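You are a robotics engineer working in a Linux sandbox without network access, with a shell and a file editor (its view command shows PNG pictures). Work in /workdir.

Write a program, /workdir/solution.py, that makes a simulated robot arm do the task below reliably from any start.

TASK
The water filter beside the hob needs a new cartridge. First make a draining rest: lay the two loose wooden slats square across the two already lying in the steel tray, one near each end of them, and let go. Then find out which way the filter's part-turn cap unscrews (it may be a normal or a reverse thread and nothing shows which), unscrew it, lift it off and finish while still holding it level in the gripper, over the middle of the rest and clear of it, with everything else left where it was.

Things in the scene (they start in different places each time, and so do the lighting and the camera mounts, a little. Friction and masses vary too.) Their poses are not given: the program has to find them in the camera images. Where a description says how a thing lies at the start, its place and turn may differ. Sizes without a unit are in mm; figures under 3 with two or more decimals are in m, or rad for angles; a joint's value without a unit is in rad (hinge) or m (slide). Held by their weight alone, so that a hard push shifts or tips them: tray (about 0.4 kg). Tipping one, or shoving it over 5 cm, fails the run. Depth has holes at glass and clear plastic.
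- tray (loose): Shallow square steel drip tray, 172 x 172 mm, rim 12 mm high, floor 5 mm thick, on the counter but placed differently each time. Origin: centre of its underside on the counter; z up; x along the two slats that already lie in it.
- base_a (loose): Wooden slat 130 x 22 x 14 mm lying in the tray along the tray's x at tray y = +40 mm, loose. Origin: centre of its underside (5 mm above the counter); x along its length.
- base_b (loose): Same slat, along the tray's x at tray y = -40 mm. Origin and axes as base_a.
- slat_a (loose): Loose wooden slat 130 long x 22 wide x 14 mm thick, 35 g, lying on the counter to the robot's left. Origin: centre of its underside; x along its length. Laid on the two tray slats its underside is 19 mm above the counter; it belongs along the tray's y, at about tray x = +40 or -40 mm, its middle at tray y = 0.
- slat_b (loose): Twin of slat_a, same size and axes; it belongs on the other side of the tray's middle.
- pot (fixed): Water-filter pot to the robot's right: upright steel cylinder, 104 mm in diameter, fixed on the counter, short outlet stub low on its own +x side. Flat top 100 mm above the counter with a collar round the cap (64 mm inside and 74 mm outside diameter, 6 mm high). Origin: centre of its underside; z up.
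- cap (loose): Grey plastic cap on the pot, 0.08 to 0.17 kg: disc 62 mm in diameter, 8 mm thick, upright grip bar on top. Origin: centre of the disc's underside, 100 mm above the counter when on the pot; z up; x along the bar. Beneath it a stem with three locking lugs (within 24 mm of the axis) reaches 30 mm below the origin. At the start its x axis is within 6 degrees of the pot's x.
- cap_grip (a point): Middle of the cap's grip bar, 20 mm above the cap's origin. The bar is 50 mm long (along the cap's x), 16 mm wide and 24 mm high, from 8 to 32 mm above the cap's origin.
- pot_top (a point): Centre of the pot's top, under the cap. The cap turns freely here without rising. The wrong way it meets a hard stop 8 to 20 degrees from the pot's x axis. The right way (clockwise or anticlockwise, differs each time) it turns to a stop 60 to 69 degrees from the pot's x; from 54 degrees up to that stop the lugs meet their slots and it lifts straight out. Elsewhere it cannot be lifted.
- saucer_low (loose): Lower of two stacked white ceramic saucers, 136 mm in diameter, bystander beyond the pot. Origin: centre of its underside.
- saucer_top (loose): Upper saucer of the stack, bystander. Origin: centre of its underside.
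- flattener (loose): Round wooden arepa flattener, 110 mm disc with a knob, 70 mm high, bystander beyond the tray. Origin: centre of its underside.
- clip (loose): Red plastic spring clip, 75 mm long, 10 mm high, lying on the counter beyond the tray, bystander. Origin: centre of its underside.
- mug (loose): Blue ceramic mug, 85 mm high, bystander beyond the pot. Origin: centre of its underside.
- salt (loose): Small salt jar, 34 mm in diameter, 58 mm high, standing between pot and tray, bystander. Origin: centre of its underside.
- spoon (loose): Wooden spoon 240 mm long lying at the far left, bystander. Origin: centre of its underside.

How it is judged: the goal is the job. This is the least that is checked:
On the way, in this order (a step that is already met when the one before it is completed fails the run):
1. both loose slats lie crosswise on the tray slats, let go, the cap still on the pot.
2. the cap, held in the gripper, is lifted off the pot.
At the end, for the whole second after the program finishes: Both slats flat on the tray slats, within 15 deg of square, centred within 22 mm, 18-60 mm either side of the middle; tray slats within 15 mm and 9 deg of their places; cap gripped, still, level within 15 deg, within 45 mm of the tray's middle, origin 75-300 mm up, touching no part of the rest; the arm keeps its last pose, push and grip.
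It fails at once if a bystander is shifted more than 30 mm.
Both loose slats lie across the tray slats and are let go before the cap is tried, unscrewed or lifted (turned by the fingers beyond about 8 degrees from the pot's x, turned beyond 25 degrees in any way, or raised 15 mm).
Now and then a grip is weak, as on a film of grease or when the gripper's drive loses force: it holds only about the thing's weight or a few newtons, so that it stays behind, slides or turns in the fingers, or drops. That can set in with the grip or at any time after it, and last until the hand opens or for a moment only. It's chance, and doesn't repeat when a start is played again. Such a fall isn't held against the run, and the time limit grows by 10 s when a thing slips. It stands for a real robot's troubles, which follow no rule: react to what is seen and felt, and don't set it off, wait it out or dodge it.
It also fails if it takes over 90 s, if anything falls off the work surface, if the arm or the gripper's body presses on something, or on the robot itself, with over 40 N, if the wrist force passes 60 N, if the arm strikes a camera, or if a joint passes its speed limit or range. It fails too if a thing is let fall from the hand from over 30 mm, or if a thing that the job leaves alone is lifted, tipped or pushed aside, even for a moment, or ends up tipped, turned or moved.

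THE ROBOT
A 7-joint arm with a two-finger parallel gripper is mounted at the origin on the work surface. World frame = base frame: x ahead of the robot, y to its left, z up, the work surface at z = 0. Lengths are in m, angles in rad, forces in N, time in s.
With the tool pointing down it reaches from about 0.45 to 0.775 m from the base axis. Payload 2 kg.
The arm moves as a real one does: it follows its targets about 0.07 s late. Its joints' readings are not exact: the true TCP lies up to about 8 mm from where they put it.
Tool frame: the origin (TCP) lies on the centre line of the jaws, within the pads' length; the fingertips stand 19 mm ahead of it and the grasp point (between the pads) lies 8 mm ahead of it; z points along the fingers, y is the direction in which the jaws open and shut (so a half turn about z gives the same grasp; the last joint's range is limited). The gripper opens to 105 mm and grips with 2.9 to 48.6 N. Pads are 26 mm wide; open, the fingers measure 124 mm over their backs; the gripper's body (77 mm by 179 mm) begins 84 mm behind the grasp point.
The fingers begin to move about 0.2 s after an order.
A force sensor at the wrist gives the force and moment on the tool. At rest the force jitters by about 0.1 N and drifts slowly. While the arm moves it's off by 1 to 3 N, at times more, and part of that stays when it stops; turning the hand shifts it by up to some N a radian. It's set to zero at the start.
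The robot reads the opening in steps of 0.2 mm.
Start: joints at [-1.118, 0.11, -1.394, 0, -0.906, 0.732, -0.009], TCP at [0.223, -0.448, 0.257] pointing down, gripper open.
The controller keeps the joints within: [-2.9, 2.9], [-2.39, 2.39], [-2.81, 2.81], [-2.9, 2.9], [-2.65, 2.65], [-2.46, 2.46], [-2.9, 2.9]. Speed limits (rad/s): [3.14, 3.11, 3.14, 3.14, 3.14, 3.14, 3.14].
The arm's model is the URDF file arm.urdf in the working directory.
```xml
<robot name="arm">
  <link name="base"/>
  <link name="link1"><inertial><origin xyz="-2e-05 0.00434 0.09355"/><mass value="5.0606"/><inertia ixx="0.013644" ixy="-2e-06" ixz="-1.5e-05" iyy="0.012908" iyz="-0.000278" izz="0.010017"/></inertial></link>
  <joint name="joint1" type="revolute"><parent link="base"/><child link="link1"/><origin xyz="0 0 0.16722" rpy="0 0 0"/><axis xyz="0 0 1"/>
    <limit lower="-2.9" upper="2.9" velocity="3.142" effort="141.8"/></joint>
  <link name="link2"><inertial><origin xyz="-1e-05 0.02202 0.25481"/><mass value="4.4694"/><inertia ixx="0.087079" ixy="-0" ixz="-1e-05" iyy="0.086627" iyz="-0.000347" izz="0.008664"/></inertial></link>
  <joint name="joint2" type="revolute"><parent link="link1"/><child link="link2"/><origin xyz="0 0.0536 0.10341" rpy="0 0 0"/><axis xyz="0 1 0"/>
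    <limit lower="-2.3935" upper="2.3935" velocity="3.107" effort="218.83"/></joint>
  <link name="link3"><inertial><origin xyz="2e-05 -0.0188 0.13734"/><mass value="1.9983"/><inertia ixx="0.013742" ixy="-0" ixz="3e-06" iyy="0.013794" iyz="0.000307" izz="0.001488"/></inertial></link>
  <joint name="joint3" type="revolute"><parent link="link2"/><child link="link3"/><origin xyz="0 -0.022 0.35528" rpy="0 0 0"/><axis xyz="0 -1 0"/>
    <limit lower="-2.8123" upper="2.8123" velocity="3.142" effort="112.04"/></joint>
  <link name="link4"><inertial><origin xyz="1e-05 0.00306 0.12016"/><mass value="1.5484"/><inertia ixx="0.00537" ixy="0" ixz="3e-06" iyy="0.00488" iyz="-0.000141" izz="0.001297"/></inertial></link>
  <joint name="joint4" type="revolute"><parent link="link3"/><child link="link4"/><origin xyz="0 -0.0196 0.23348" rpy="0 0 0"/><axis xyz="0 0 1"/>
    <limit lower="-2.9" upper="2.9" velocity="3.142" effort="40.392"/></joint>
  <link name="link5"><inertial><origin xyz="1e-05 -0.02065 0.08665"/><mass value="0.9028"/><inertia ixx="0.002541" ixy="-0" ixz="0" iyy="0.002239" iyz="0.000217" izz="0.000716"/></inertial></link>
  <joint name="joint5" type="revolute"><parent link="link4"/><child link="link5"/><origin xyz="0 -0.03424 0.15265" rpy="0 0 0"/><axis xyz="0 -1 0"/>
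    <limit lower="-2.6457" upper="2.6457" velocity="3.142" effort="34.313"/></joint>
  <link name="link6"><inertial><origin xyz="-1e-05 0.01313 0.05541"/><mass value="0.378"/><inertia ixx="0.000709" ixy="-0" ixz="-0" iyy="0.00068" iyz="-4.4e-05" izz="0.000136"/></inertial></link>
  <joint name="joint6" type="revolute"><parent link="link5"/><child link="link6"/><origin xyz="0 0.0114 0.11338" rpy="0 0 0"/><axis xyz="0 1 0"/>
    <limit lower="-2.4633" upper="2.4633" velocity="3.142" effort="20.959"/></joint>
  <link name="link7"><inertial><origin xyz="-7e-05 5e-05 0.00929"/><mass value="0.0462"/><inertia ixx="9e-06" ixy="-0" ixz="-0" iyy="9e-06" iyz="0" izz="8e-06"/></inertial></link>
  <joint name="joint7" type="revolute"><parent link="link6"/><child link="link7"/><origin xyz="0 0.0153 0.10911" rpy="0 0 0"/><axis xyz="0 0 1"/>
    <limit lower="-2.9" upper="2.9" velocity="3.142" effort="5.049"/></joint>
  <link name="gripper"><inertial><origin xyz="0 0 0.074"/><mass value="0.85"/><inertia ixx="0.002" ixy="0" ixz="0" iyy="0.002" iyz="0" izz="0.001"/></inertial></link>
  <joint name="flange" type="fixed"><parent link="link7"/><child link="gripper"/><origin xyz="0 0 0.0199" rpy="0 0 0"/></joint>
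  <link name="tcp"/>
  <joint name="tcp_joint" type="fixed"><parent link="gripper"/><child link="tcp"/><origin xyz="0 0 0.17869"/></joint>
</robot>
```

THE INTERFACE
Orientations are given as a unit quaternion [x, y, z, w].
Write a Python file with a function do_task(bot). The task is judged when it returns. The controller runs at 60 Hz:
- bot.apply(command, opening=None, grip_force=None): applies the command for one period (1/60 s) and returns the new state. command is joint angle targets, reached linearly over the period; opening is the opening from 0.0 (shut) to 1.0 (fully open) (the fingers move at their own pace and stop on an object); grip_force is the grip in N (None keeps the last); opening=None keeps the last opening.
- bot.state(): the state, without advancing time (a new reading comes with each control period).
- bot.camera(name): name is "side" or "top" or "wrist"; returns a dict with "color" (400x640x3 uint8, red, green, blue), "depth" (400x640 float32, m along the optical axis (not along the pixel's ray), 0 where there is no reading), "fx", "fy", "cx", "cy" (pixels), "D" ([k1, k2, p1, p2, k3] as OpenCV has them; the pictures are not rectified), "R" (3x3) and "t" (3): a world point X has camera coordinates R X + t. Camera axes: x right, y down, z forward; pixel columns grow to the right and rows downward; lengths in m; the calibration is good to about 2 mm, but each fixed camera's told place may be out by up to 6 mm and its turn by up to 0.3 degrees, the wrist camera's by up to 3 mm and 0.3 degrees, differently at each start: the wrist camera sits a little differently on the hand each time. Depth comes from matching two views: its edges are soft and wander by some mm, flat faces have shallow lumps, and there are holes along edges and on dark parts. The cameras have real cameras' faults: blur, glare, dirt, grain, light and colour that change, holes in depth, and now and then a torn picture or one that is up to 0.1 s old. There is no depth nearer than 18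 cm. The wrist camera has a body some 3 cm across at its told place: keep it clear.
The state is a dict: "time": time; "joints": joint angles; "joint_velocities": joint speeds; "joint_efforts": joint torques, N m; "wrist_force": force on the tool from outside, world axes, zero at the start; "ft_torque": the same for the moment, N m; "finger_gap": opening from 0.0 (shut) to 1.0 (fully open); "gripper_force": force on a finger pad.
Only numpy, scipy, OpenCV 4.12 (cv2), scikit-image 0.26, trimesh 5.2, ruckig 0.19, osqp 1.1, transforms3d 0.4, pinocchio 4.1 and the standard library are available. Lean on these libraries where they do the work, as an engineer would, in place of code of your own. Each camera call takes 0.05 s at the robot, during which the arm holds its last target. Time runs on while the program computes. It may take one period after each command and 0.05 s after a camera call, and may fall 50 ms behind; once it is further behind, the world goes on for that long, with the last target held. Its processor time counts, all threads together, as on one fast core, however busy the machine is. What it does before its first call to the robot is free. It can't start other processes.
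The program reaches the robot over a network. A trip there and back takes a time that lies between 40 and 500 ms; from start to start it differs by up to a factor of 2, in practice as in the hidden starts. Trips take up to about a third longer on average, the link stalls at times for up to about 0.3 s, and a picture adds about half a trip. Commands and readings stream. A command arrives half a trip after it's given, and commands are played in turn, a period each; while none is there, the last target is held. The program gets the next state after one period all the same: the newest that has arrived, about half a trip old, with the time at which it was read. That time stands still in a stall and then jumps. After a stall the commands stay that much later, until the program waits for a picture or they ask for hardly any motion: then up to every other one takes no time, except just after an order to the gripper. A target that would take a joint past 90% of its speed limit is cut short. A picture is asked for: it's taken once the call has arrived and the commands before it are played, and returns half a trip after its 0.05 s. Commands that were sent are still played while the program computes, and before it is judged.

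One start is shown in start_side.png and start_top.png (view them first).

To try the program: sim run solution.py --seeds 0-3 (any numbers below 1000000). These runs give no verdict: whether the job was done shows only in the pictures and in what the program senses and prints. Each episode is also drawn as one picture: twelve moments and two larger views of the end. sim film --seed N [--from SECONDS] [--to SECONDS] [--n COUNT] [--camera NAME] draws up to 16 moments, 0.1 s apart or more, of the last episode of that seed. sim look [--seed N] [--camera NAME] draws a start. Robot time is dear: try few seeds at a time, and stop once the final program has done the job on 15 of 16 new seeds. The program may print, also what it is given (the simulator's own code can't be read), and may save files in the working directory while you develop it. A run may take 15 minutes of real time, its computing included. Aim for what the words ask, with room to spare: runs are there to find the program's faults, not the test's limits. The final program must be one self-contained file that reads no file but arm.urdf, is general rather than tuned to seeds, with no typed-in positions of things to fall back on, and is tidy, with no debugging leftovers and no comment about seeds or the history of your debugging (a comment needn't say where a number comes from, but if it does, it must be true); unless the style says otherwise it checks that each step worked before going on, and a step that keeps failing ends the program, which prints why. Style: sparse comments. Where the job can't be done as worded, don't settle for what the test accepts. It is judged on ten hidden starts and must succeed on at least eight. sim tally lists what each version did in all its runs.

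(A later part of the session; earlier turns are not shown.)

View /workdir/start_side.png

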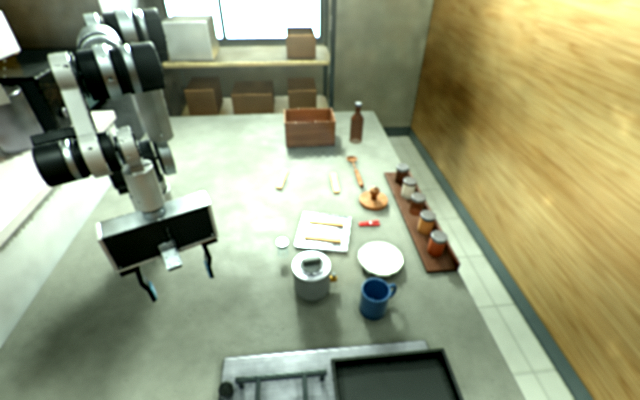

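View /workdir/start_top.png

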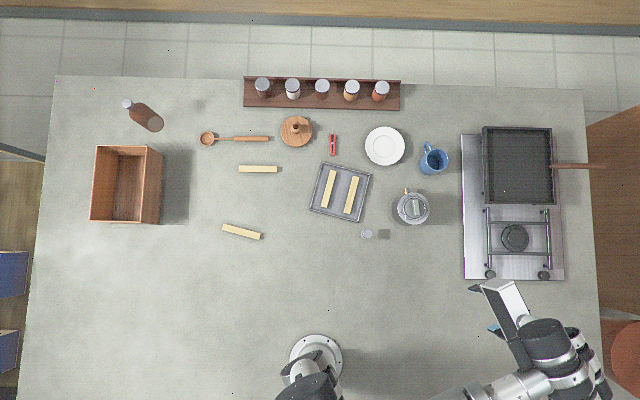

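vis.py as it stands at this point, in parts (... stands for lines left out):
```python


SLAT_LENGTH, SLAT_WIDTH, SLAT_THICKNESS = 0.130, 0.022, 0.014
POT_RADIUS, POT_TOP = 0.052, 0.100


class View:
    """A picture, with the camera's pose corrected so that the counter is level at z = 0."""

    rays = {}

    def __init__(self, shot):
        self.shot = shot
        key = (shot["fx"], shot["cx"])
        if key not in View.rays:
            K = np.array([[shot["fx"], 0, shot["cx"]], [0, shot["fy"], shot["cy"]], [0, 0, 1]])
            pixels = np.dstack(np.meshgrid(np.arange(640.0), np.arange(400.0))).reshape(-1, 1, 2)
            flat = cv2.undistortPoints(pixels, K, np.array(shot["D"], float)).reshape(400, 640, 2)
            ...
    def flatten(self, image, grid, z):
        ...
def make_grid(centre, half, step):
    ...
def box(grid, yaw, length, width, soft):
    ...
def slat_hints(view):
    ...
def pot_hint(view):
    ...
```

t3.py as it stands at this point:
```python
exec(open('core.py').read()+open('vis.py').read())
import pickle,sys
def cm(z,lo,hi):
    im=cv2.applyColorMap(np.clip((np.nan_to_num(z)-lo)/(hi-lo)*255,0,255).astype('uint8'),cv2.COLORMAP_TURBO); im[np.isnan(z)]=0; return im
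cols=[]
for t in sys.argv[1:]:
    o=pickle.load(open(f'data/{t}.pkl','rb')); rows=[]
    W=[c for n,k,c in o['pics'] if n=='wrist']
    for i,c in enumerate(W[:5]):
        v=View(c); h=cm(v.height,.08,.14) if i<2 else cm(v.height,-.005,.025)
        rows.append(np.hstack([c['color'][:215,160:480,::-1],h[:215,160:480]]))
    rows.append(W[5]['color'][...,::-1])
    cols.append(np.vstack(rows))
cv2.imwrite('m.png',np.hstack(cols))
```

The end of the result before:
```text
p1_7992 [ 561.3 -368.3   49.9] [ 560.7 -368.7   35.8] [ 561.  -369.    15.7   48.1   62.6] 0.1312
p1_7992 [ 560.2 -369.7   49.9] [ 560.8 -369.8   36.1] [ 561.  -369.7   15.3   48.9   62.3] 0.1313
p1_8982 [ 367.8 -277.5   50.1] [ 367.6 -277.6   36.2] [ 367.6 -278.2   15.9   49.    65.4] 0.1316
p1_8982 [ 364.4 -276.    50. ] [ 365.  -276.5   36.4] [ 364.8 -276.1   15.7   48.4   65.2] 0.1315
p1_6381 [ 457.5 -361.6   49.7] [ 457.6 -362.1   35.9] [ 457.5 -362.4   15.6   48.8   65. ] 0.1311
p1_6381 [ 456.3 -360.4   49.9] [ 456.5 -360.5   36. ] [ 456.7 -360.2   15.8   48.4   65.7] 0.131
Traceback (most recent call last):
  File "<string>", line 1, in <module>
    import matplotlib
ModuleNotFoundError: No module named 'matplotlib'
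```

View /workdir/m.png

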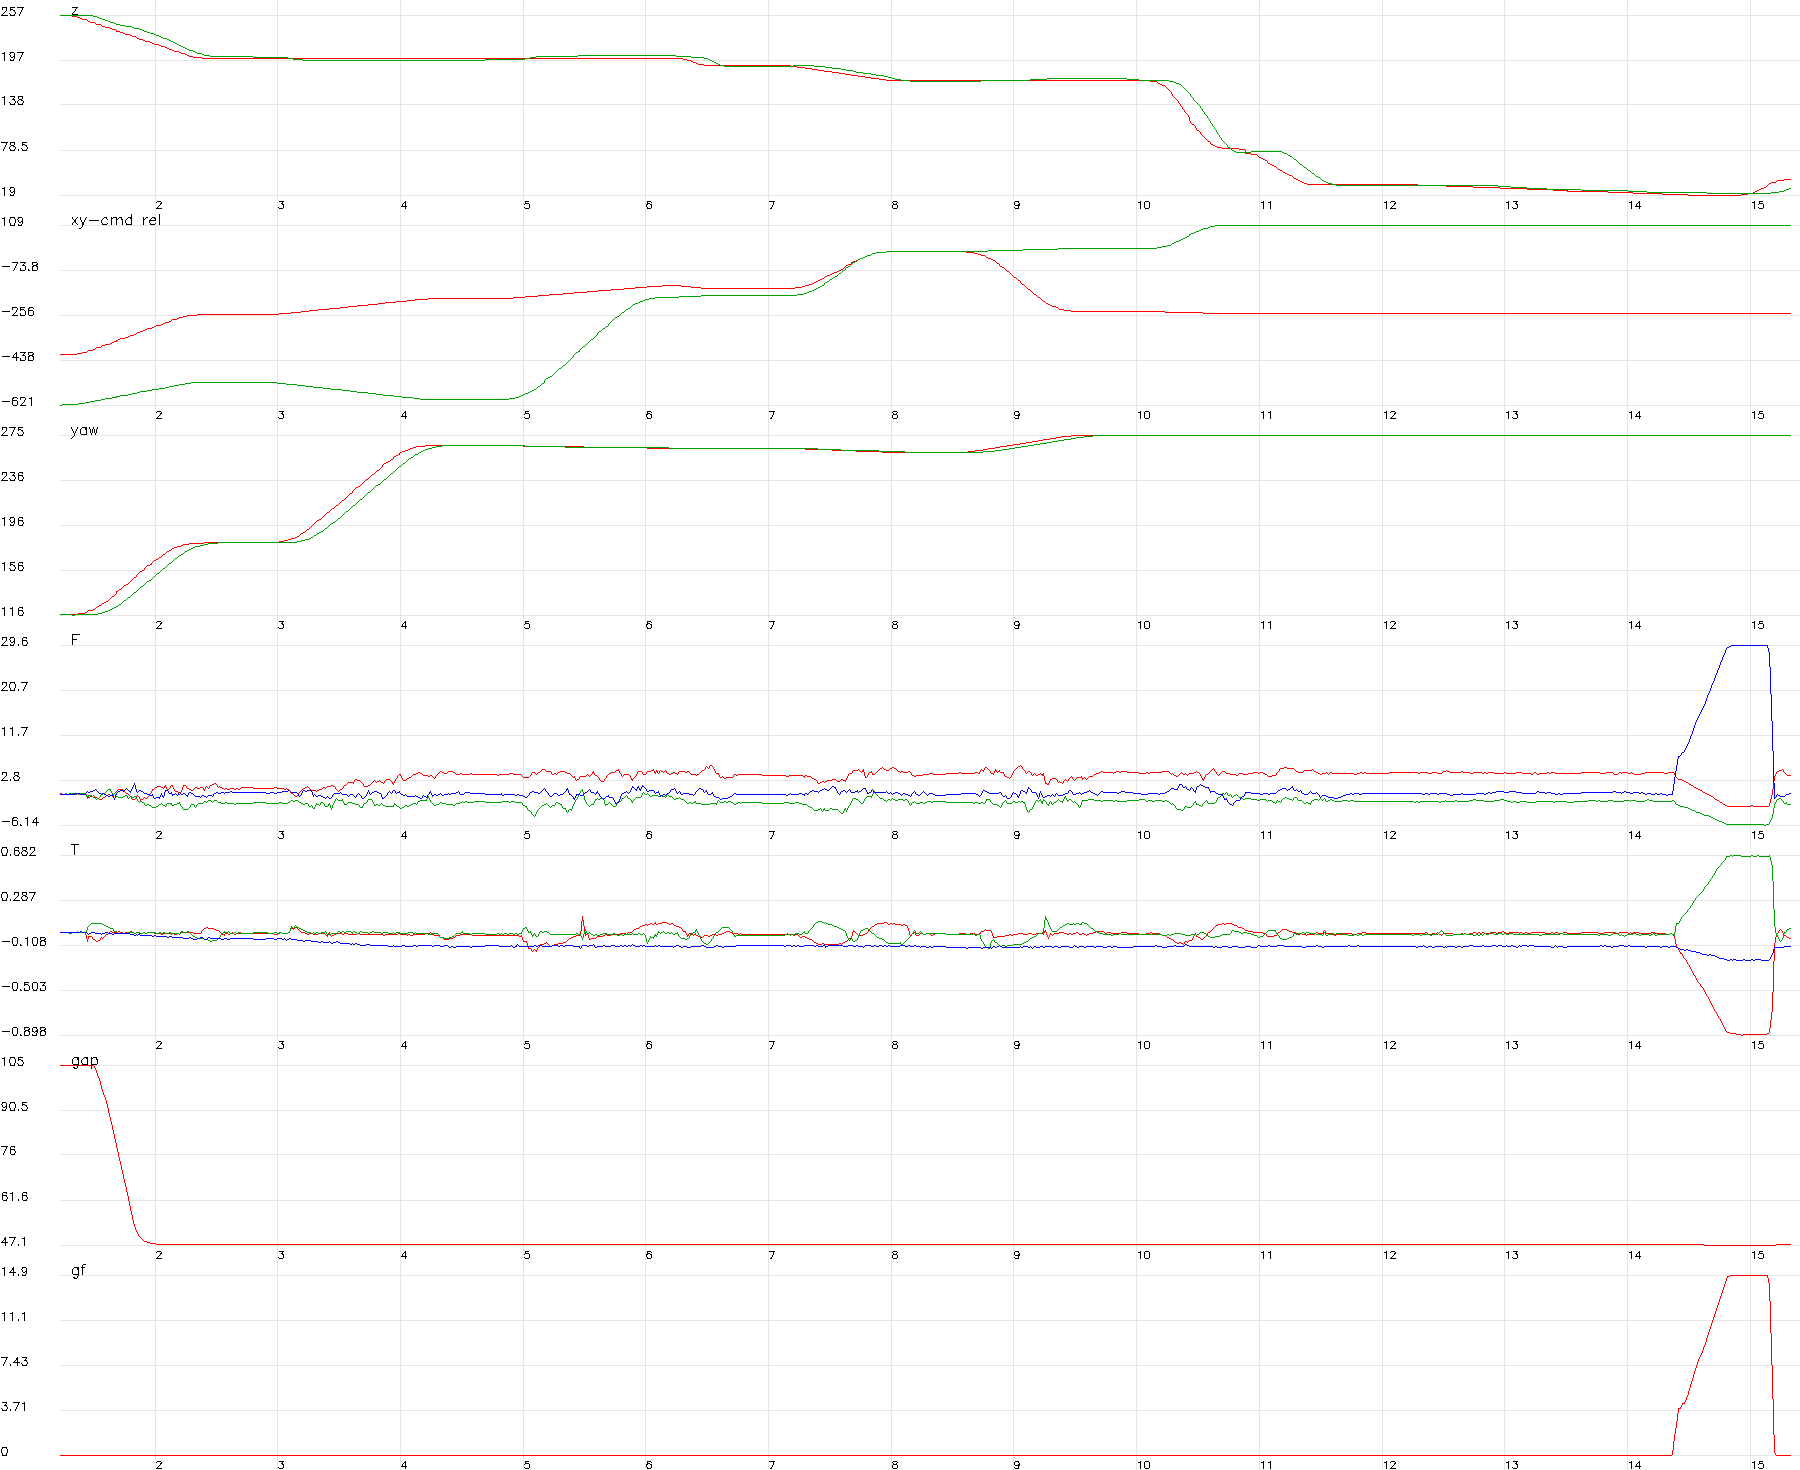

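```bash
cd /workdir; cat > solution.py <<'E'
"""Lay two slats across the tray, then unscrew the filter cap and hold it over them."""

from dataclasses import dataclass

import cv2
import numpy as np
import pinocchio as pin
from ruckig import InputParameter, Ruckig, Synchronization, Trajectory
from scipy.spatial.transform import Rotation

cv2.setNumThreads(1)

DT = 1 / 60
DEG = np.pi / 180
Z, YAW = 2, 3
FULL_OPENING = 0.105
FINGERTIP = 0.019
PAD_WIDTH, FINGER_THICKNESS = 0.026, 0.010
TRAVEL_HEIGHT = 0.19

SLAT_LENGTH, SLAT_WIDTH, SLAT_THICKNESS = 0.130, 0.022, 0.014
SLAT_OFFSET = 0.040
BASE_TOP = 0.019
REST_TOP = BASE_TOP + SLAT_THICKNESS
POT_RADIUS, POT_TOP, COLLAR_TOP = 0.052, 0.100, 0.106
BAR_LENGTH, BAR_WIDTH, BAR_HEIGHT, BAR_TOP = 0.050, 0.016, 0.024, 0.032
STEM_LENGTH = 0.030

SLAT_GRIP, CAP_GRIP = 20.0, 35.0
SLAT_BITE, CAP_BITE = 0.010, 0.020
STOP_TORQUE = 0.3
HOLD_HEIGHT = 0.125


class Failure(Exception):
    """The job cannot go on."""


class Setback(Exception):
    """A step went wrong and may be tried again."""


def wrap(angle, period=2 * np.pi):
    return (angle + period / 2) % period - period / 2


def heading(yaw):
    return np.array([np.cos(yaw), np.sin(yaw)])


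def distance(a, b):
    return np.linalg.norm(a[:2] - b[:2])


def pose(xy, z, yaw, tilt=(0.0, 0.0)):
    """Hand pose: TCP position, heading of the tool's x axis, tilt about world x and y."""
    return np.array([xy[0], xy[1], z, yaw, tilt[0], tilt[1]])


def raised(p, dz):
    return p + [0, 0, dz, 0, 0, 0]


def hand_yaw(xy, yaw, near=None):
    """Of the two hand headings along a line, one that keeps the last joint well in range."""
    middle = np.arctan2(xy[1], xy[0]) + np.pi
    if near is not None and abs(near + wrap(yaw - near, np.pi) - middle) < 2.2:
        middle = near
    return middle + wrap(yaw - middle, np.pi)


# ---------------------------------------------------------------- motion


class Arm:
    def __init__(self, bot):
        self.model = pin.buildModelFromUrdf("arm.urdf")
        self.data = self.model.createData()
        self.tcp = self.model.getFrameId("tcp")
        self.bot = bot
        self.state = bot.state()
        self.fresh = True
        self.q = np.array(self.state["joints"])
        # The spare joint is used up by keeping the wrist's two bends in their starting ratio.
        self.posture = np.array([0, 0, 0, 0, self.q[5], -self.q[4], 0])
        at = self.forward(self.q).translation
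        self.pose = pose(at, at[Z], self.q[0] + np.pi - self.q[6])
        self.home = self.pose.copy()

    def forward(self, q):
        pin.framesForwardKinematics(self.model, self.data, q)
        return self.data.oMf[self.tcp].copy()

    def inverse(self, p):
        turn = Rotation.from_rotvec([p[4], p[5], 0]) * Rotation.from_rotvec([0, 0, p[YAW]])
        R, q = turn.as_matrix() @ np.diag([1.0, -1.0, -1.0]), self.q.copy()
        for _ in range(12):
            at = self.forward(q)
            error = np.r_[p[:3] - at.translation, pin.log3(R @ at.rotation.T), -self.posture @ q]
            if np.abs(error).max() < 1e-5 and np.all(np.abs(q) < self.model.upperPositionLimit - 0.03):
                return q
            J = pin.computeFrameJacobian(self.model, self.data, q, self.tcp, pin.LOCAL_WORLD_ALIGNED)
            J = np.vstack([J, self.posture])
            q += np.linalg.solve(J.T @ J + 1e-6 * np.eye(7), J.T @ error)
        raise Failure(f"the hand cannot reach {p.round(3)}")

    @property
    def measured(self):
        at = self.forward(np.array(self.state["joints"]))
        yaw = np.arctan2(at.rotation[1, 0], at.rotation[0, 0])
        return np.r_[at.translation, self.pose[YAW] + wrap(yaw - self.pose[YAW])]

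    @property
    def load(self):
        return np.r_[self.state["wrist_force"], self.state["ft_torque"][Z]]

    @property
    def gap(self):
        return self.state["finger_gap"] * FULL_OPENING

    def step(self, p=None, **hand):
        if p is not None:
            self.q, self.pose = self.inverse(p), np.array(p)
        before = self.state["time"]
        self.state = self.bot.apply(self.q, **hand)
        self.fresh = self.state["time"] > before

    def wait_for(self, condition, timeout, readings=1):
        """Hold still until the condition is met by several new readings in a row."""
        count = 0
        for _ in range(round(timeout / DT)):
            self.step()
            if self.fresh:
                count = count + 1 if condition() else 0
            if count >= readings:
                return True
        return False

    def settle(self):
        def still():
            there = np.abs(self.state["joints"] - self.q).max() < 0.01
            return there and np.abs(self.state["joint_velocities"]).max() < 0.02

        self.wait_for(still, 1.0, 3)

    def mean_load(self):
        loads = []
        for _ in range(6):
            self.step()
            loads.append(self.load)
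        return np.mean(loads, 0)

    def move(self, goal, speed=0.4, acceleration=1.2, watch=None):
        limits, path = InputParameter(6), Trajectory(6)
        limits.current_position, limits.target_position = list(self.pose), list(goal)
        limits.max_velocity = [speed] * 3 + [1.5, 0.8, 0.8]
        limits.max_acceleration = [acceleration] * 3 + [4, 2, 2]
        limits.max_jerk = [8] * 3 + [30, 15, 15]
        limits.synchronization = Synchronization.Phase
        Ruckig(6).calculate(limits, path)
        for t in np.arange(DT, path.duration + DT, DT):
            self.step(np.array(path.at_time(min(t, path.duration))[0]))
            if watch:
                watch()

    def rise(self):
        if self.pose[Z] < TRAVEL_HEIGHT - 0.02:
            self.move(pose(self.pose, TRAVEL_HEIGHT, self.pose[YAW]))

    def give_way(self, p, zero):
        """Shift a pose a little with the sideways force on the hand."""
        force = (self.load - zero)[:2]
        size = np.linalg.norm(force)
        if self.fresh and size > 1.5:
            p[:2] += force / size * min(size - 1.5, 15) * 0.0003 * DT

    def feel(self, axis, goal, limit, zero, speed, lead, yielding=False, watch=None):
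        """Go along one axis until the load against it passes the limit; return where, or None.

        The target never leads the reading by more than `lead`, which bounds the load in a stall.
        """
        p = self.pose.copy()
        way = np.sign(goal - p[axis])
        for _ in range(round((abs(goal - p[axis]) / min(speed, lead) + 2) / DT)):
            at = self.measured[axis]
            if -way * (self.load - zero)[axis] > limit:
                return at
            if watch:
                watch()
            if p[axis] == goal and way * (goal - at) < lead / 5:
                return None
            advance = np.clip(lead - way * (p[axis] - at), 0, speed * DT)
            p[axis] = goal if advance >= abs(goal - p[axis]) else p[axis] + way * advance
            if yielding:
                self.give_way(p, zero)
            self.step(p)
        return None if p[axis] == goal else self.measured[axis]

    def lower(self, goal, approach, limit=6.0):
        """Come down on a pose, by feel for the last stretch; return how far short it stopped."""
        self.move(raised(goal, approach), speed=0.2, acceleration=0.8)
        self.settle()
        touch = self.feel(Z, goal[Z], limit, self.mean_load(), speed=0.015, lead=0.003)
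        if touch is None:
            return 0.0
        self.move(raised(goal, touch - goal[Z] + 0.0005))
        return touch - goal[Z]

    def set_opening(self, width):
        self.step(opening=width / FULL_OPENING)

    def release(self, width):
        self.set_opening(width)
        if not self.wait_for(lambda: self.gap > width - 0.003, 2.0, 2):
            raise Failure("the fingers do not open")

    def grip(self, width, force):
        self.step(opening=0.0, grip_force=force)
        self.wait_for(lambda: self.gap < width + 0.003, 1.5, 10)
        if abs(self.gap - width) > 0.003:
            raise Setback(f"the fingers closed to {self.gap * 1000:.0f} mm, not {width * 1000:.0f} mm")


# ---------------------------------------------------------------- vision


@dataclass
class Face:
    """An oblong upward face, and the arm's error as seen in the same picture."""

    centre: np.ndarray
    yaw: float
    length: float
    width: float
    slope: np.ndarray
    view: "View"

    @property
    def steepness(self):
        return np.linalg.norm(self.slope)

    def grasp(self, bite, yaw):
        """Hand pose with the fingertips `bite` below this face."""
        slope = self.slope if self.steepness > 0.08 else np.zeros(2)
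        normal = np.r_[-slope, 1] / np.linalg.norm(np.r_[slope, 1])
        at = self.centre + (FINGERTIP - bite) * normal
        return pose(at, at[Z] + self.view.floor, yaw, [-normal[1], normal[0]] - self.view.sag)


class View:
    """A picture, with the camera's pose corrected so that the counter is level at z = 0.

    For the wrist camera the correction is the arm's own error: `floor` is the height at which
    the joint readings put the counter, and `sag` is the tilt of the hand that they do not show.
    """

    rays = {}

    def __init__(self, shot, pivot=None):
        self.shot = shot
        self.seen = shot["depth"] > 0
        local = self.pixel_rays() * shot["depth"][..., None]
        eye = -shot["R"].T @ shot["t"]
        pivot = eye if pivot is None else pivot
        sample = local[::5, ::5][self.seen[::5, ::5]] @ shot["R"] + eye
        terms = np.c_[sample[:, :2] - pivot[:2], np.ones(len(sample))]
        counts, edges = np.histogram(sample[:, Z], 20, (-0.025, 0.025))
        if counts.sum() < 300:
            raise Setback("the picture shows too little of the counter")
        plane = np.array([0, 0, edges[counts.argmax() :][:2].mean()])
        for band in np.array([0.02, 0.012, 0.008, 0.006, 0.006]) * eye[Z]:
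            near = np.abs(sample[:, Z] - terms @ plane) < band
            plane = np.linalg.lstsq(terms[near], sample[near, Z], rcond=None)[0]
        self.floor, self.sag = plane[2], np.array([-plane[1], plane[0]])
        level = Rotation.from_rotvec([*self.sag, 0]).as_matrix()
        self.R = shot["R"] @ level.T
        self.eye = level @ (eye - pivot) + pivot - [0, 0, self.floor]
        self.points = local @ self.R.astype(np.float32) + self.eye.astype(np.float32)
        self.height = np.where(self.seen, self.points[..., Z], np.float32("nan"))

    def pixel_rays(self):
        s = self.shot
        key = (s["fx"], s["fy"], s["cx"], s["cy"])
        if key not in View.rays:
            rows, columns = s["depth"].shape
            K = np.array([[s["fx"], 0, s["cx"]], [0, s["fy"], s["cy"]], [0, 0, 1]])
            pixels = np.dstack(np.meshgrid(np.arange(columns), np.arange(rows))).astype(np.float32)
            flat = cv2.undistortPoints(pixels.reshape(-1, 1, 2), K, np.array(s["D"], float))
            View.rays[key] = np.dstack([flat.reshape(rows, columns, 2), np.ones((rows, columns), np.float32)])
        return View.rays[key]

    def sample(self, image, grid, z):
        """Values of an image at a level grid of places at height z."""
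        s = self.shot
        X = (np.dstack([grid, np.full(grid.shape[:2], z)]) - self.eye) @ self.R.T
        x, y = X[..., 0] / X[..., 2], X[..., 1] / X[..., 2]
        r = x * x + y * y
        k1, k2, p1, p2, k3 = s["D"]
        gain = 1 + r * (k1 + r * (k2 + r * k3))
        u = s["fx"] * (x * gain + 2 * p1 * x * y + p2 * (r + 2 * x * x)) + s["cx"]
        v = s["fy"] * (y * gain + 2 * p2 * x * y + p1 * (r + 2 * y * y)) + s["cy"]
        return cv2.remap(image, u.astype(np.float32), v.astype(np.float32), cv2.INTER_LINEAR, borderValue=np.nan)

    def smooth_height(self, sigma):
        weight = cv2.GaussianBlur(self.seen.astype(np.float32), (0, 0), sigma)
        total = cv2.GaussianBlur(np.nan_to_num(self.height), (0, 0), sigma)
        return np.where(weight > 0.3, total / np.maximum(weight, 0.3), np.float32("nan"))

    def faces(self):
        """The raised, roughly level faces in a close view."""
        height = self.smooth_height(1.2)
        rise = np.hypot(*np.gradient(height)) * self.shot["fx"] / (self.eye[Z] - height)
        mask = cv2.morphologyEx(((rise < 0.6) & (height > 0.009)).astype(np.uint8), cv2.MORPH_OPEN, np.ones((3, 3)))
        count, labels, stats, _ = cv2.connectedComponentsWithStats(mask, connectivity=4)
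        faces = []
        for label in range(1, count):
            left, top, width, rows, area = stats[label]
            if not 150 < area < 5000:
                continue
            crop = np.s_[max(top - 6, 0) : top + rows + 6, max(left - 6, 0) : left + width + 6]
            points, seen, core = self.points[crop], self.seen[crop], labels[crop] == label
            terms = np.dstack([points[..., :2], np.ones(core.shape)])
            plane = np.linalg.lstsq(terms[core & seen], points[core & seen, Z], rcond=None)[0]
            near = cv2.dilate(core.astype(np.uint8), np.ones((7, 7))) > 0
            on_face = near & seen & (np.abs(points[..., Z] - terms @ plane) < 0.004)
            if on_face.sum() < area / 2:
                continue
            m = cv2.moments(cv2.convexHull(points[on_face][:, :2] * 1000))
            spread, axes = np.linalg.eigh(np.array([[m["mu20"], m["mu11"]], [m["mu11"], m["mu02"]]]) / m["m00"])
            xy = np.array([m["m10"], m["m01"]]) / m["m00"] / 1000
            short, long = np.sqrt(12 * spread) / 1000
            yaw = np.arctan2(axes[1, 1], axes[0, 1])
            faces.append(Face(np.r_[xy, plane @ [*xy, 1]], yaw, long, short, plane[:2], self))
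        return faces


def make_grid(centre, half, step):
    nx, ny = np.round(np.broadcast_to(half, 2) / step).astype(int)
    return np.dstack(np.meshgrid(np.arange(-nx, nx + 1), np.arange(-ny, ny + 1), indexing="ij")) * step + centre


def box(grid, yaw, length, width, soft):
    along, across = np.abs(grid @ heading(yaw)), np.abs(grid @ heading(yaw + np.pi / 2))
    return np.clip(np.minimum(length / 2 - along, width / 2 - across) / soft + 0.5, 0, 1).astype(np.float32)


class Overview:
    """Rough places of things within reach, from the overhead camera."""

    STEP = 0.004

    def __init__(self, shot):
        self.view = View(shot)
        self.grid = make_grid((0.5, 0), (0.32, 0.7), self.STEP)
        reach = np.linalg.norm(self.grid, axis=2)
        self.reachable = (reach > 0.3) & (reach < 0.8)
        self.points = self.view.points[::2, ::2].reshape(-1, 3).copy()
        self.points[:, Z] = np.nan_to_num(self.view.smooth_height(1.0)[::2, ::2]).ravel()

    def pot(self):
        height = self.view.sample(self.view.height, self.grid, POT_TOP)
        top = np.where(np.isnan(height), 0.5, np.abs(height - POT_TOP - BAR_TOP / 3) < 0.025)
        tall = (height > POT_TOP - 0.02).astype(float)
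        radius = np.linalg.norm(make_grid((0, 0), 0.08, self.STEP), axis=2)
        disc, ring = radius < POT_RADIUS - 0.003, (radius > POT_RADIUS + 0.003) & (radius < 0.08)
        score = cv2.filter2D(top, -1, disc / disc.sum()) - cv2.filter2D(tall, -1, ring / ring.sum())
        score *= self.reachable
        if score.max() < 0.55:
            raise Setback("the pot is not in the overhead picture")
        return self.grid[np.unravel_index(score.argmax(), score.shape)]

    def bars(self):
        """Places and headings of things shaped and coloured like a slat, likeliest first."""
        log = np.log(self.view.shot["color"].astype(np.float32) + 8)
        warmth = np.nan_to_num(self.view.sample(log[..., 0] - log[..., 2], self.grid, SLAT_THICKNESS))
        height = np.nan_to_num(self.view.sample(self.view.height, self.grid, SLAT_THICKNESS)).clip(-0.01, 0.05)
        patch, yaws, scores = make_grid((0, 0), 0.084, self.STEP), np.arange(0, 180, 7.5) * DEG, []
        for yaw in yaws:
            window = box(patch, yaw, SLAT_LENGTH + 0.03, SLAT_WIDTH + 0.024, self.STEP)
            window /= window.sum()
            shape = box(patch, yaw, SLAT_LENGTH, SLAT_WIDTH, 0.006)
            shape -= (shape * window).sum()
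            kernel = shape * window / np.sqrt((shape**2 * window).sum())
            score = 0
            for image, noise in ((warmth, 0.02), (height, 0.002)):
                spread = cv2.filter2D(image**2, -1, window) - cv2.filter2D(image, -1, window) ** 2
                score = score + cv2.filter2D(image, -1, kernel) / np.sqrt(spread.clip(0) + noise**2) / 2
            scores.append(score)
        best, turn = np.max(scores, 0) * self.reachable, np.argmax(scores, 0)
        bars = []
        while best.max() > 0.42 and len(bars) < 8:
            i = np.unravel_index(best.argmax(), best.shape)
            xy, yaw = self.grid[i], yaws[turn[i]]
            bars.append((best[i] - 0.3 * self.has_neck(warmth, xy, yaw), xy, yaw))
            best[box(self.grid - xy, yaw, 0.2, 0.05, self.STEP) > 0] = 0
        return [bar[1:] for bar in sorted(bars, key=lambda bar: -bar[0])]

    def has_neck(self, warmth, xy, yaw):
        """Whether the wood goes on past one end, as it does on the spoon's handle."""
        strip = make_grid((0, 0), (0.12, 0.024), self.STEP) @ [heading(yaw), heading(yaw + np.pi / 2)] + xy
        index = ((strip - self.grid[0, 0]) / self.STEP).astype(np.float32)
        across = cv2.blur(cv2.remap(warmth, index[..., 1], index[..., 0], cv2.INTER_LINEAR), (1, 3))
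        ridge = across[:, 3:-3].max(1) - np.median(across[:, [0, 1, -2, -1]])
        return max(ridge[:12].min(), ridge[-12:].min()) > 0.3 * np.median(ridge[20:-20])

    def tallest_between(self, a, b, margin):
        offset = b[:2] - a[:2]
        length, yaw = np.linalg.norm(offset) + 2 * margin, np.arctan2(offset[1], offset[0])
        inside = box(self.points[:, :2] - (a[:2] + b[:2]) / 2, yaw, length, 2 * margin, self.STEP) > 0
        return self.points[inside, Z].max(initial=0)


def is_slat(face, whole=True):
    long_enough = face.length > (SLAT_LENGTH - 0.012 if whole else SLAT_LENGTH / 2)
    sized = long_enough and face.length < SLAT_LENGTH + 0.012 and abs(face.width - SLAT_WIDTH) < 0.005
    return sized and face.steepness < 0.5 and face.centre[Z] < 0.07


def is_cap_bar(face):
    sized = abs(face.length - BAR_LENGTH) < 0.007 and abs(face.width - BAR_WIDTH) < 0.005
    return sized and face.steepness < 0.5 and face.centre[Z] > STEM_LENGTH + BAR_TOP - 0.01


def pair_mismatch(a, b):
    """How far two (place, heading) bars are from lying as the tray's slats do, in metres."""
    offset, turn = b[0][:2] - a[0][:2], wrap(b[1] - a[1], np.pi)
    yaw = a[1] + turn / 2
    apart = abs(offset @ heading(yaw + np.pi / 2))
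    return np.linalg.norm([offset @ heading(yaw), apart - 2 * SLAT_OFFSET, turn * SLAT_LENGTH / 2])


def best_pair(bars, tolerance):
    """Middle and heading of the two bars that best match the tray's slats."""
    pairs = [(a, b) for i, a in enumerate(bars) for b in bars[:i] if pair_mismatch(a, b) < tolerance]
    pairs.sort(key=lambda pair: pair_mismatch(*pair))
    return [((a[0][:2] + b[0][:2]) / 2, a[1] + wrap(b[1] - a[1], np.pi) / 2) for a, b in pairs]


@dataclass
class Tray:
    centre: np.ndarray
    yaw: float
    view: View

    def local(self, xy):
        return np.array([heading(self.yaw), heading(self.yaw + np.pi / 2)]) @ (xy[:2] - self.centre)

    def is_base(self, face):
        x, y = self.local(face.centre)
        placed = abs(x) < SLAT_LENGTH / 2 and abs(abs(y) - SLAT_OFFSET) < 0.012
        return placed and abs(face.centre[Z] - BASE_TOP) < 0.004 and abs(wrap(face.yaw - self.yaw, np.pi)) < 20 * DEG

    def laid_side(self, face):
        """The end of the tray at which a slat lies as it should, or 0."""
        x, y = self.local(face.centre)
        placed = abs(y) < 0.013 and abs(abs(x) - SLAT_OFFSET) < 0.012
        flat = abs(face.centre[Z] - REST_TOP) < 0.004 and abs(face.slope @ heading(face.yaw)) < 0.05
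        square = abs(wrap(face.yaw - self.yaw - np.pi / 2, np.pi)) < 8 * DEG
        return int(np.sign(x)) if placed and flat and square else 0

    def loose_slats(self, view, whole=True):
        return [f for f in view.faces() if is_slat(f, whole) and not self.is_base(f) and not self.laid_side(f)]


# ---------------------------------------------------------------- the job


class Job:
    def __init__(self, bot):
        self.bot, self.arm = bot, Arm(bot)
        self.overview = self.tray = self.pot = self.first_cap = None
        self.hints = []
        self.lost_at = None
        self.way = 1

    def say(self, text):
        print(f"{self.arm.state['time']:5.1f} s  {text}")

    def retry(self, step, what, tries):
        for _ in range(tries):
            try:
                return step()
            except Setback as setback:
                self.say(f"{what}: {setback}")
        raise Failure(f"{what} failed {tries} times")

    def look(self, xy, yaw, z=0.0, height=TRAVEL_HEIGHT):
        """A wrist view with a place in the part of the picture that the hand does not hide."""
        self.arm.rise()
        offset = 0.073 + 0.13 * (height - z - 0.07)
        self.arm.move(pose(xy[:2] + offset * heading(yaw), height, yaw))
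        self.arm.settle()
        self.arm.wait_for(lambda: False, 0.1)
        return View(self.bot.camera("wrist"), self.arm.pose[:3])

    def views_of(self, xy, yaw, z=0.0):
        """Views of a place from a few standpoints, so that glare or a depth hole moves off it."""
        yaw = hand_yaw(xy, yaw, self.arm.pose[YAW])
        inward = np.sign(np.arctan2(xy[1], xy[0]) + np.pi - yaw)
        height = max(TRAVEL_HEIGHT, z + 0.1)
        yield self.look(xy, yaw, z, height)
        yield self.look(xy + 0.04 * heading(yaw + np.pi / 2), yaw + 0.3 * inward, z, height + 0.02)

    def watch_grip(self, width):
        def watch():
            if self.lost_at is None and self.arm.gap < width - 0.004:
                self.lost_at = self.arm.measured

        self.lost_at = None
        return watch

    def survey(self):
        self.arm.rise()
        self.arm.move(self.arm.home)
        self.arm.settle()
        self.overview = Overview(self.bot.camera("top"))
        self.hints = self.overview.bars()

    def find_pot_and_tray(self):
        self.survey()
        self.pot = self.overview.pot()
        self.arm.set_opening(0.04)
        self.first_cap = self.find_cap(self.pot, np.pi / 2, POT_TOP)
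        for xy, yaw in best_pair(self.hints, 0.025):
            self.arm.move(pose(xy, TRAVEL_HEIGHT, hand_yaw(xy, yaw + np.pi / 2, 1.5 * np.pi)))
            for view in self.views_of(xy, yaw + np.pi / 2):
                slats = [f for f in view.faces() if is_slat(f) and abs(f.centre[Z] - BASE_TOP) < 0.0025]
                for centre, tray_yaw in best_pair([(f.centre, f.yaw) for f in slats], 0.012):
                    self.tray = Tray(centre, tray_yaw, view)
                    return
        raise Setback("the tray's two slats were not seen")

    # The rest

    def find_slat(self):
        for fresh in (False, True):
            if fresh:
                self.survey()
            while self.hints:
                xy, yaw = self.hints.pop(0)
                for _ in range(3):
                    view = self.look(xy, hand_yaw(xy, yaw, self.arm.pose[YAW]))
                    slats = [f for f in self.tray.loose_slats(view, False) if distance(f.centre, xy) < 0.1]
                    if not slats:
                        break
                    slat = min(slats, key=lambda f: distance(f.centre, xy))
                    if is_slat(slat):
                        return slat
                    xy, yaw = slat.centre[:2] + 0.02 * heading(slat.yaw + np.pi / 2), slat.yaw
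        raise Failure("no loose slat lying flat can be found")

    def finger_room(self, slat):
        """Shift along a slat and opening at which both fingers have free room beside it."""
        points = slat.view.points[slat.view.seen] - slat.centre
        points = points[np.linalg.norm(points[:, :2], axis=1) < 0.08]
        points = points[points[:, Z] - points[:, :2] @ slat.slope > 0.002 - SLAT_BITE]
        along, across = points[:, :2] @ heading(slat.yaw), np.abs(points[:, :2] @ heading(slat.yaw + np.pi / 2))
        for shift in (0, 0.012, -0.012, 0.025, -0.025, 0.04, -0.04):
            for opening in (0.04, 0.033):
                beside = (across > SLAT_WIDTH / 2 + 0.005) & (across < opening / 2 + FINGER_THICKNESS + 0.004)
                if np.sum(beside & (np.abs(along - shift) < PAD_WIDTH / 2 + 0.004)) < 12:
                    return shift, opening
        return 0, 0.033

    def lay_slat(self, slat, side):
        arm, tray = self.arm, self.tray
        shift, opening = self.finger_room(slat)
        yaw = hand_yaw(slat.centre, slat.yaw, arm.pose[YAW])
        pick = slat.grasp(SLAT_BITE, yaw)
        pick[:3] += shift * np.r_[heading(slat.yaw), slat.slope @ heading(slat.yaw)]
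        shift *= np.cos(slat.yaw - yaw)
        self.hints.insert(0, (slat.centre[:2], slat.yaw))
        arm.set_opening(opening)
        arm.move(raised(pick, 0.085))
        short = arm.lower(pick, 0.009)
        if short > 0.004:
            raise Setback("the fingers met something on the way down")
        arm.grip(SLAT_WIDTH, SLAT_GRIP)

        xy = tray.centre + side * SLAT_OFFSET * heading(tray.yaw)
        yaw = hand_yaw(xy, tray.yaw + np.pi / 2, yaw)
        z = tray.view.floor + REST_TOP + FINGERTIP - SLAT_BITE + short
        place = pose(xy + shift * heading(yaw), z, yaw, -tray.view.sag)
        tallest = self.overview.tallest_between(pick, place, 0.09)
        underside = max(tallest + 0.04 if tallest > REST_TOP else 0, slat.centre[Z] + 0.02, REST_TOP + 0.025)
        above = raised(place, underside - BASE_TOP)
        watch = self.watch_grip(SLAT_WIDTH)
        for goal in (pose(pick, above[Z], pick[YAW], pick[4:]), above):
            arm.move(goal, speed=0.25, acceleration=0.7, watch=watch)
            arm.settle()
            watch()
            if self.lost_at is not None:
                self.hints[0] = (self.lost_at[:2], self.lost_at[YAW])
                raise Setback("the slat slipped out of the fingers")
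        self.hints.pop(0)
        short = arm.lower(raised(place, -0.002), 0.012, limit=4.0)
        self.say(f'placed short {short*1000:.1f} gap {arm.gap*1000:.1f}')
        arm.release(0.036)

    def inspect_rest(self):
        """The ends of the tray that still lack a slat; a badly laid slat is noted for picking up."""
        for view in self.views_of(self.tray.centre, self.tray.yaw + np.pi / 2):
            slats = [f for f in view.faces() if is_slat(f) and not self.tray.is_base(f)]
            for f in slats: self.say(f'  slat at {(self.tray.local(f.centre)*1000).round(1)} z {f.centre[2]*1000:.1f} yaw {wrap(f.yaw-self.tray.yaw-np.pi/2,np.pi)/DEG:.1f} size {f.length*1000:.0f} {f.width*1000:.1f}')
            empty = {1, -1} - {self.tray.laid_side(f) for f in slats}
            astray = [f for f in slats if not self.tray.laid_side(f) and distance(f.centre, self.tray.centre) < 0.11]
            self.hints = [(f.centre[:2], f.yaw) for f in astray] + self.hints
            if astray or len(empty) < len(self.empty):
                break
        return empty, astray

    def build_rest(self):
        self.empty, astray = {1, -1}, []
        self.hints = [h for h in self.hints if np.abs(self.tray.local(h[0])).max() > 0.07]
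        for _ in range(6):
            try:
                slat = max(astray, key=lambda f: f.centre[Z]) if astray else self.find_slat()
                self.hints = [h for h in self.hints if distance(h[0], slat.centre) > 0.02]
                astray = []
                self.lay_slat(slat, max(self.empty, key=lambda side: side * self.tray.local(slat.centre)[0]))
                self.empty, astray = self.inspect_rest()
            except Setback as setback:
                self.say(f"laying a slat: {setback}")
                self.arm.release(0.036)
            if not self.empty:
                self.say("both slats lie across the tray")
                return
        raise Failure("the slats could not be laid")

    # The cap

    def find_cap(self, xy, yaw, z):
        for view in self.views_of(xy, yaw, z):
            bars = [f for f in view.faces() if is_cap_bar(f)]
            if bars:
                return min(bars, key=lambda f: distance(f.centre, xy))
        raise Setback("the cap's bar was not seen upright")

    def ease(self, zero):
        """Let the hand slide sideways until the gripped cap no longer pushes on it."""
        p = self.arm.pose.copy()
        for _ in range(round(1.5 / DT)):
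            if np.linalg.norm((self.arm.load - zero)[:2]) < 3:
                break
            self.arm.give_way(p, zero)
            self.arm.step(p)

    def turn_to_stop(self, start, zero):
        arm, held = self.arm, self.arm.gap

        def watch():
            if abs(arm.gap - held) > 0.0015:
                raise Setback("the cap turns in the fingers")

        goal = start + self.way * 85 * DEG
        stop = arm.feel(YAW, goal, STOP_TORQUE, zero, speed=25 * DEG, lead=5 * DEG, yielding=True, watch=watch)
        if stop is None:
            raise Setback("no stop was felt")
        self.say(f"stop felt at {(stop - start) / DEG:+.0f} degrees")
        arm.move(pose(arm.pose, arm.pose[Z], stop - self.way * 3.5 * DEG, arm.pose[4:]))
        arm.settle()
        return self.way * (stop - start)

    def take_cap(self):
        arm, first = self.arm, self.first_cap
        cap = self.find_cap(self.pot, np.pi / 2, POT_TOP)
        start = hand_yaw(self.pot, first.yaw)
        grasp = cap.grasp(CAP_BITE, start + wrap(cap.yaw - start, np.pi))
        self.say(f'cap {cap.centre.round(4)} {first.centre.round(4)} {cap.yaw/DEG:.1f} {first.yaw/DEG:.1f} {cap.length:.4f} {cap.width:.4f} {cap.view.sag} {first.view.sag}')
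        # Seen from two opposite hand headings, the error in the camera's mounting cancels.
        grasp[:2] = (cap.centre[:2] + first.centre[:2]) / 2
        grasp[4:] = -(cap.view.sag + first.view.sag) / 2
        arm.set_opening(0.04)
        arm.move(raised(grasp, 0.045))
        if arm.lower(grasp, 0.008) > 0.005:
            raise Setback("the fingers met something on the way down")
        zero = arm.mean_load()
        arm.grip(BAR_WIDTH, CAP_GRIP)
        self.ease(zero)
        if self.turn_to_stop(start, zero) < 40 * DEG:
            self.way = -self.way
            if self.turn_to_stop(start, zero) < 48 * DEG:
                raise Setback("the cap stops short both ways")
        self.ease(zero)
        watch = self.watch_grip(BAR_WIDTH)
        seated = arm.pose[Z]
        if arm.feel(Z, seated + 0.036, 12, zero, speed=0.02, lead=0.004, yielding=True, watch=watch) is not None:
            raise Setback("the cap does not lift")
        arm.move(raised(arm.pose, 0.025), speed=0.1, acceleration=0.5, watch=watch)
        arm.settle()
        if self.lost_at is not None:
            raise Setback("the cap slipped out of the fingers")
        yaw = arm.pose[YAW]
        arm.move(pose(self.tray.centre, arm.pose[Z], yaw, -self.tray.view.sag), speed=0.2, acceleration=0.5, watch=watch)
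        z = self.tray.view.floor + HOLD_HEIGHT + BAR_TOP - CAP_BITE + FINGERTIP
        arm.move(pose(self.tray.centre, z, yaw, -self.tray.view.sag), speed=0.1, acceleration=0.5, watch=watch)
        arm.settle()
        if self.lost_at is not None:
            raise Failure("the cap slipped out of the fingers")

    def try_cap(self):
        try:
            self.take_cap()
        except Setback:
            self.arm.release(0.04)
            raise

    def run(self):
        self.retry(self.find_pot_and_tray, "finding the pot and the tray", 3)
        self.build_rest()
        self.retry(self.try_cap, "taking the cap", 3)
        self.say("the cap is held over the rest")


def do_task(bot):
    try:
        Job(bot).run()
    except Failure as failure:
        print(f"Stopped: {failure}")
E
cat > t5.py <<'E'
from solution import *
import pickle,sys,time
for t in sys.argv[1:]:
    o=pickle.load(open(f'data/{t}.pkl','rb'))
    for n,k,c in o['pics']:
        t0=time.time()
        if n=='top':
            ov=Overview(c); B=ov.bars(); print('top',ov.pot(),[(b[0].round(3).tolist(),round(b[1]/DEG)) for b in B],best_pair(B,.025),round(time.time()-t0,2))
        if n=='wrist':
            v=View(c); F=v.faces(); print(k,round(time.time()-t0,3),v.sag.round(4),v.floor.round(4))
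            for f in F:
                if f.width<.03 and f.length>.035: print('    ',(f.centre*1000).round(1),round(f.yaw/DEG%180,1),round(f.length*1000,1),round(f.width*1000,1),f.slope.round(2),'SLAT'*bool(is_slat(f)),'CAP'*bool(is_cap_bar(f)))
E
python t5.py p1_7992 p1_8982 p1_6381
```

```text
top [ 0.556 -0.364] [([0.428, 0.376], 75), ([0.464, 0.016], 22), ([0.496, -0.06], 22), ([0.712, 0.288], 105), ([0.688, -0.028], 142), ([0.556, 0.348], 90)] [(array([ 0.48 , -0.022]), np.float64(0.39269908169872414))] 0.42
90 0.039 [0.0144 0.0091] 0.0029
     [ 689.1 -206.    24.3] 88.1 59.9 12.5 [-0.41  0.02]  
     [ 599.1 -549.1   73.6] 1.7 145.6 12.9 [-0.    0.09]  
     [684.7 -25.9   9.4] 128.7 35.0 18.3 [-0.07 -0.06]  
     [ 571.1 -351.5  107.6] 152.0 47.9 18.5 [0. 0.]  CAP
     [ 561.1 -368.5  131.4] 151.6 47.0 15.0 [-0.02 -0.03]  CAP
     [ 552.1 -385.5  107.6] 153.3 47.6 20.9 [-0.01 -0.01]  CAP
     [506.5 -56.6  18.9] 23.3 100.6 26.6 [-0.01  0.01]  
     [465.8  14.6  18.7] 22.8 121.7 27.9 [ 0.01 -0.02]  
     [ 472.9 -563.6   49.7] 2.0 73.7 17.6 [-0.01  0.08]  
     [ 383.1 -565.2   49.3] 5.9 57.5 16.8 [0.01 0.06]  
194 0.015 [0.0119 0.0156] 0.0013
     [ 569.2 -353.7  107.7] 152.5 48.0 21.1 [0.01 0.01]  
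     [ 560.2 -369.6  131.5] 151.7 47.4 15.1 [0.01 0.02]  CAP
     [ 551.9 -387.9  107.6] 154.3 47.5 20.6 [-0. -0.]  CAP
     [ 557.6 -394.5  105.1] 172.3 54.3 20.5 [-0.   -0.01]  CAP
307 0.012 [0.0071 0.0184] 0.0019
     [470.5  14.1  18.8] 23.1 125.5 22.2 [-0.    0.01] SLAT 
     [502.3 -58.7  19. ] 23.1 125.1 21.5 [-0.01  0.01] SLAT 
     [ 864.8 -192.9   11.8] 95.6 176.9 28.7 [-0. -0.]  
399 0.011 [-0.0021  0.0195] 0.0017
     [560.3 323.2  13.8] 87.6 73.6 24.5 [ 0.01 -0.01]  
     [720.1 282.3  19.1] 104.9 114.4 15.2 [-0.   -0.01]  
494 0.011 [-0.0043  0.0168] 0.0028
     [561.5 356.3  13.7] 89.0 126.7 24.4 [-0. -0.] SLAT 
     [434.4 382.9  13.9] 76.6 126.5 22.3 [-0.  0.] SLAT 
     [718.  288.5  18.5] 103.3 112.7 15.3 [0.31 0.07]  
606 0.009 [-0.0044  0.0154] 0.0019
     [562.8 320.7  13.9] 91.9 58.1 24.8 [ 0. -0.]  
top [ 0.36  -0.276] [([0.56, 0.176], 45), ([0.528, -0.056], 7), ([0.516, 0.024], 7), ([0.348, 0.344], 112), ([0.668, 0.272], 98), ([0.74, 0.012], 165)] [(array([ 0.522, -0.016]), np.float64(0.1308996938995747))] 0.4
90 0.017 [0.009  0.0079] 0.0057
     [483.1  19.7  19. ] 12.5 51.2 24.4 [ 0.   -0.02]  
     [ 500.5 -623.3   14. ] 93.3 51.3 23.4 [-0. -0.]  
     [ 415.5 -637.    33.9] 17.4 40.7 12.9 [0.   0.01]  
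     [ 397.7 -280.9  105.2] 83.4 40.0 11.5 [ 0.07 -0.01]  
     [ 377.1 -259.3  107.8] 155.9 46.5 17.9 [ 0.   -0.01]  CAP
     [ 367.7 -277.7  131.6] 154.7 47.5 15.5 [-0.01 -0.02]  CAP
194 0.013 [0.0124 0.0077] 0.0042
     [ 358.2 -246.3  104.9] 14.1 35.5 11.3 [-0.06  0.21]  
     [ 386.1 -276.6  105.3] 90.7 61.5 26.3 [0.01 0.  ]  
     [ 372.6 -258.9  107.9] 155.8 49.7 20.8 [0. 0.]  CAP
     [ 364.3 -276.1  131.6] 154.7 47.6 15.1 [ 0. -0.]  CAP
     [ 355.6 -293.2  107.9] 156.2 49.1 19.9 [-0.01 -0.  ]  CAP
296 0.01 [0.0056 0.0119] 0.0047
     [522.   26.6  19.1] 9.2 126.4 22.8 [ 0.   -0.01] SLAT 
     [535.8 -52.1  19.2] 8.5 124.2 22.8 [ 0.   -0.02] SLAT 
384 0.012 [-0.0007  0.0127] 0.0047
     [358.4 321.7  14. ] 110.9 78.4 25.9 [ 0. -0.]  
     [671.8 274.   19.3] 99.0 113.7 15.9 [ 0.04 -0.  ]  
     [579.3 195.8  14.1] 45.8 86.7 21.2 [ 0.01 -0.01]  
473 0.01 [-0.0049  0.0116] 0.005
     [349.9 350.3  14.1] 110.8 127.4 21.6 [0.01 0.01] SLAT 
     [670.  276.   18.9] 99.0 100.6 15.8 [0.22 0.02]  
     [53.1 50.4 10.2] 130.4 49.9 29.3 [-0.07 -0.05]  
     [579.7 200.8  14.1] 45.5 87.1 24.2 [-0.02  0.01]  
584 0.008 [-0.0063  0.0103] 0.0043
top [ 0.452 -0.356] [([0.576, 0.264], 82), ([0.492, 0.052], 165), ([0.508, 0.132], 172), ([0.388, 0.284], 98), ([0.732, 0.008], 0), ([0.656, 0.268], 82)] [(array([0.5  , 0.092]), np.float64(2.945243112740431)), (array([0.616, 0.266]), np.float64(1.4398966328953218))] 0.41
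90 0.016 [0.0139 0.0116] 0.0063
     [483.1  40.9  18.9] 166.7 122.2 18.4 [-0. -0.] SLAT 
     [ 470.3 -561.3   49.6] 0.5 89.7 15.0 [-0.01  0.06]  
     [ 466.3 -343.8  107.6] 154.8 47.2 19.4 [0.01 0.  ]  CAP
     [ 457.4 -361.7  131.3] 155.5 47.5 15.0 [-0. -0.]  CAP
     [ 448.9 -379.2  107.5] 156.7 48.4 20.6 [-0.   -0.01]  CAP
     [ 456.9 -664.9   26. ] 86.8 42.2 13.3 [-0.04  0.02]  
     [ 354.9 -564.4   49.7] 179.4 65.2 15.9 [ 0.01 -0.  ]  
194 0.013 [0.0093 0.0129] 0.0047
     [ 739.  -236.2   23.8] 0.2 67.2 15.8 [-0.   -0.36]  
     [ 450.5 -333.3  104.8] 11.8 46.7 15.1 [-0.02  0.04]  CAP
     [ 463.1 -343.8  107.6] 159.9 50.3 21.2 [0. 0.]  
     [ 456.2 -360.5  131.2] 156.0 47.2 15.1 [0.01 0.  ]  CAP
     [ 448.1 -378.2  107.5] 156.1 48.9 19.6 [0.01 0.02]  CAP
320 0.011 [-0.0003  0.0179] 0.0056
     [512.4 128.2  18.9] 169.6 125.2 22.3 [0. 0.] SLAT 
     [497.1  50.3  19.1] 169.6 125.0 22.3 [-0. -0.] SLAT 
395 0.013 [-0.0039  0.0177] 0.0056
     [659.1 269.   19.2] 83.8 111.5 16.5 [-0.04 -0.01]  
     [577.3 260.6  14. ] 82.7 124.4 23.9 [ 0. -0.] SLAT 
     [391.1 279.8  14.1] 95.5 127.2 25.2 [0.01 0.  ] SLAT 
     [907.1  19.2  85.6] 164.5 43.5 22.3 [-0.01  0.01]  
477 0.012 [-0.0072  0.0167] 0.0057
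     [390.7 285.   14.1] 94.7 127.1 21.6 [-0.01 -0.  ] SLAT 
     [576.6 266.6  13.9] 82.9 124.9 24.8 [-0.02  0.  ] SLAT 
     [654.9 273.8  18.6] 83.6 110.8 16.6 [ 0.29 -0.05]  
     [525.1 131.1  18.9] 168.9 102.8 22.6 [0.   0.02]  
     [-12.9  66.3   9.3] 30.3 41.2 20.5 [0.01 0.  ]  
     [26.7 65.2  9.6] 173.5 56.1 25.3 [ 0.   -0.02]  
587 0.009 [-0.0088  0.0153] 0.0045
     [578.8 267.7  13.9] 82.9 71.2 26.8 [-0.01 -0.  ]
```

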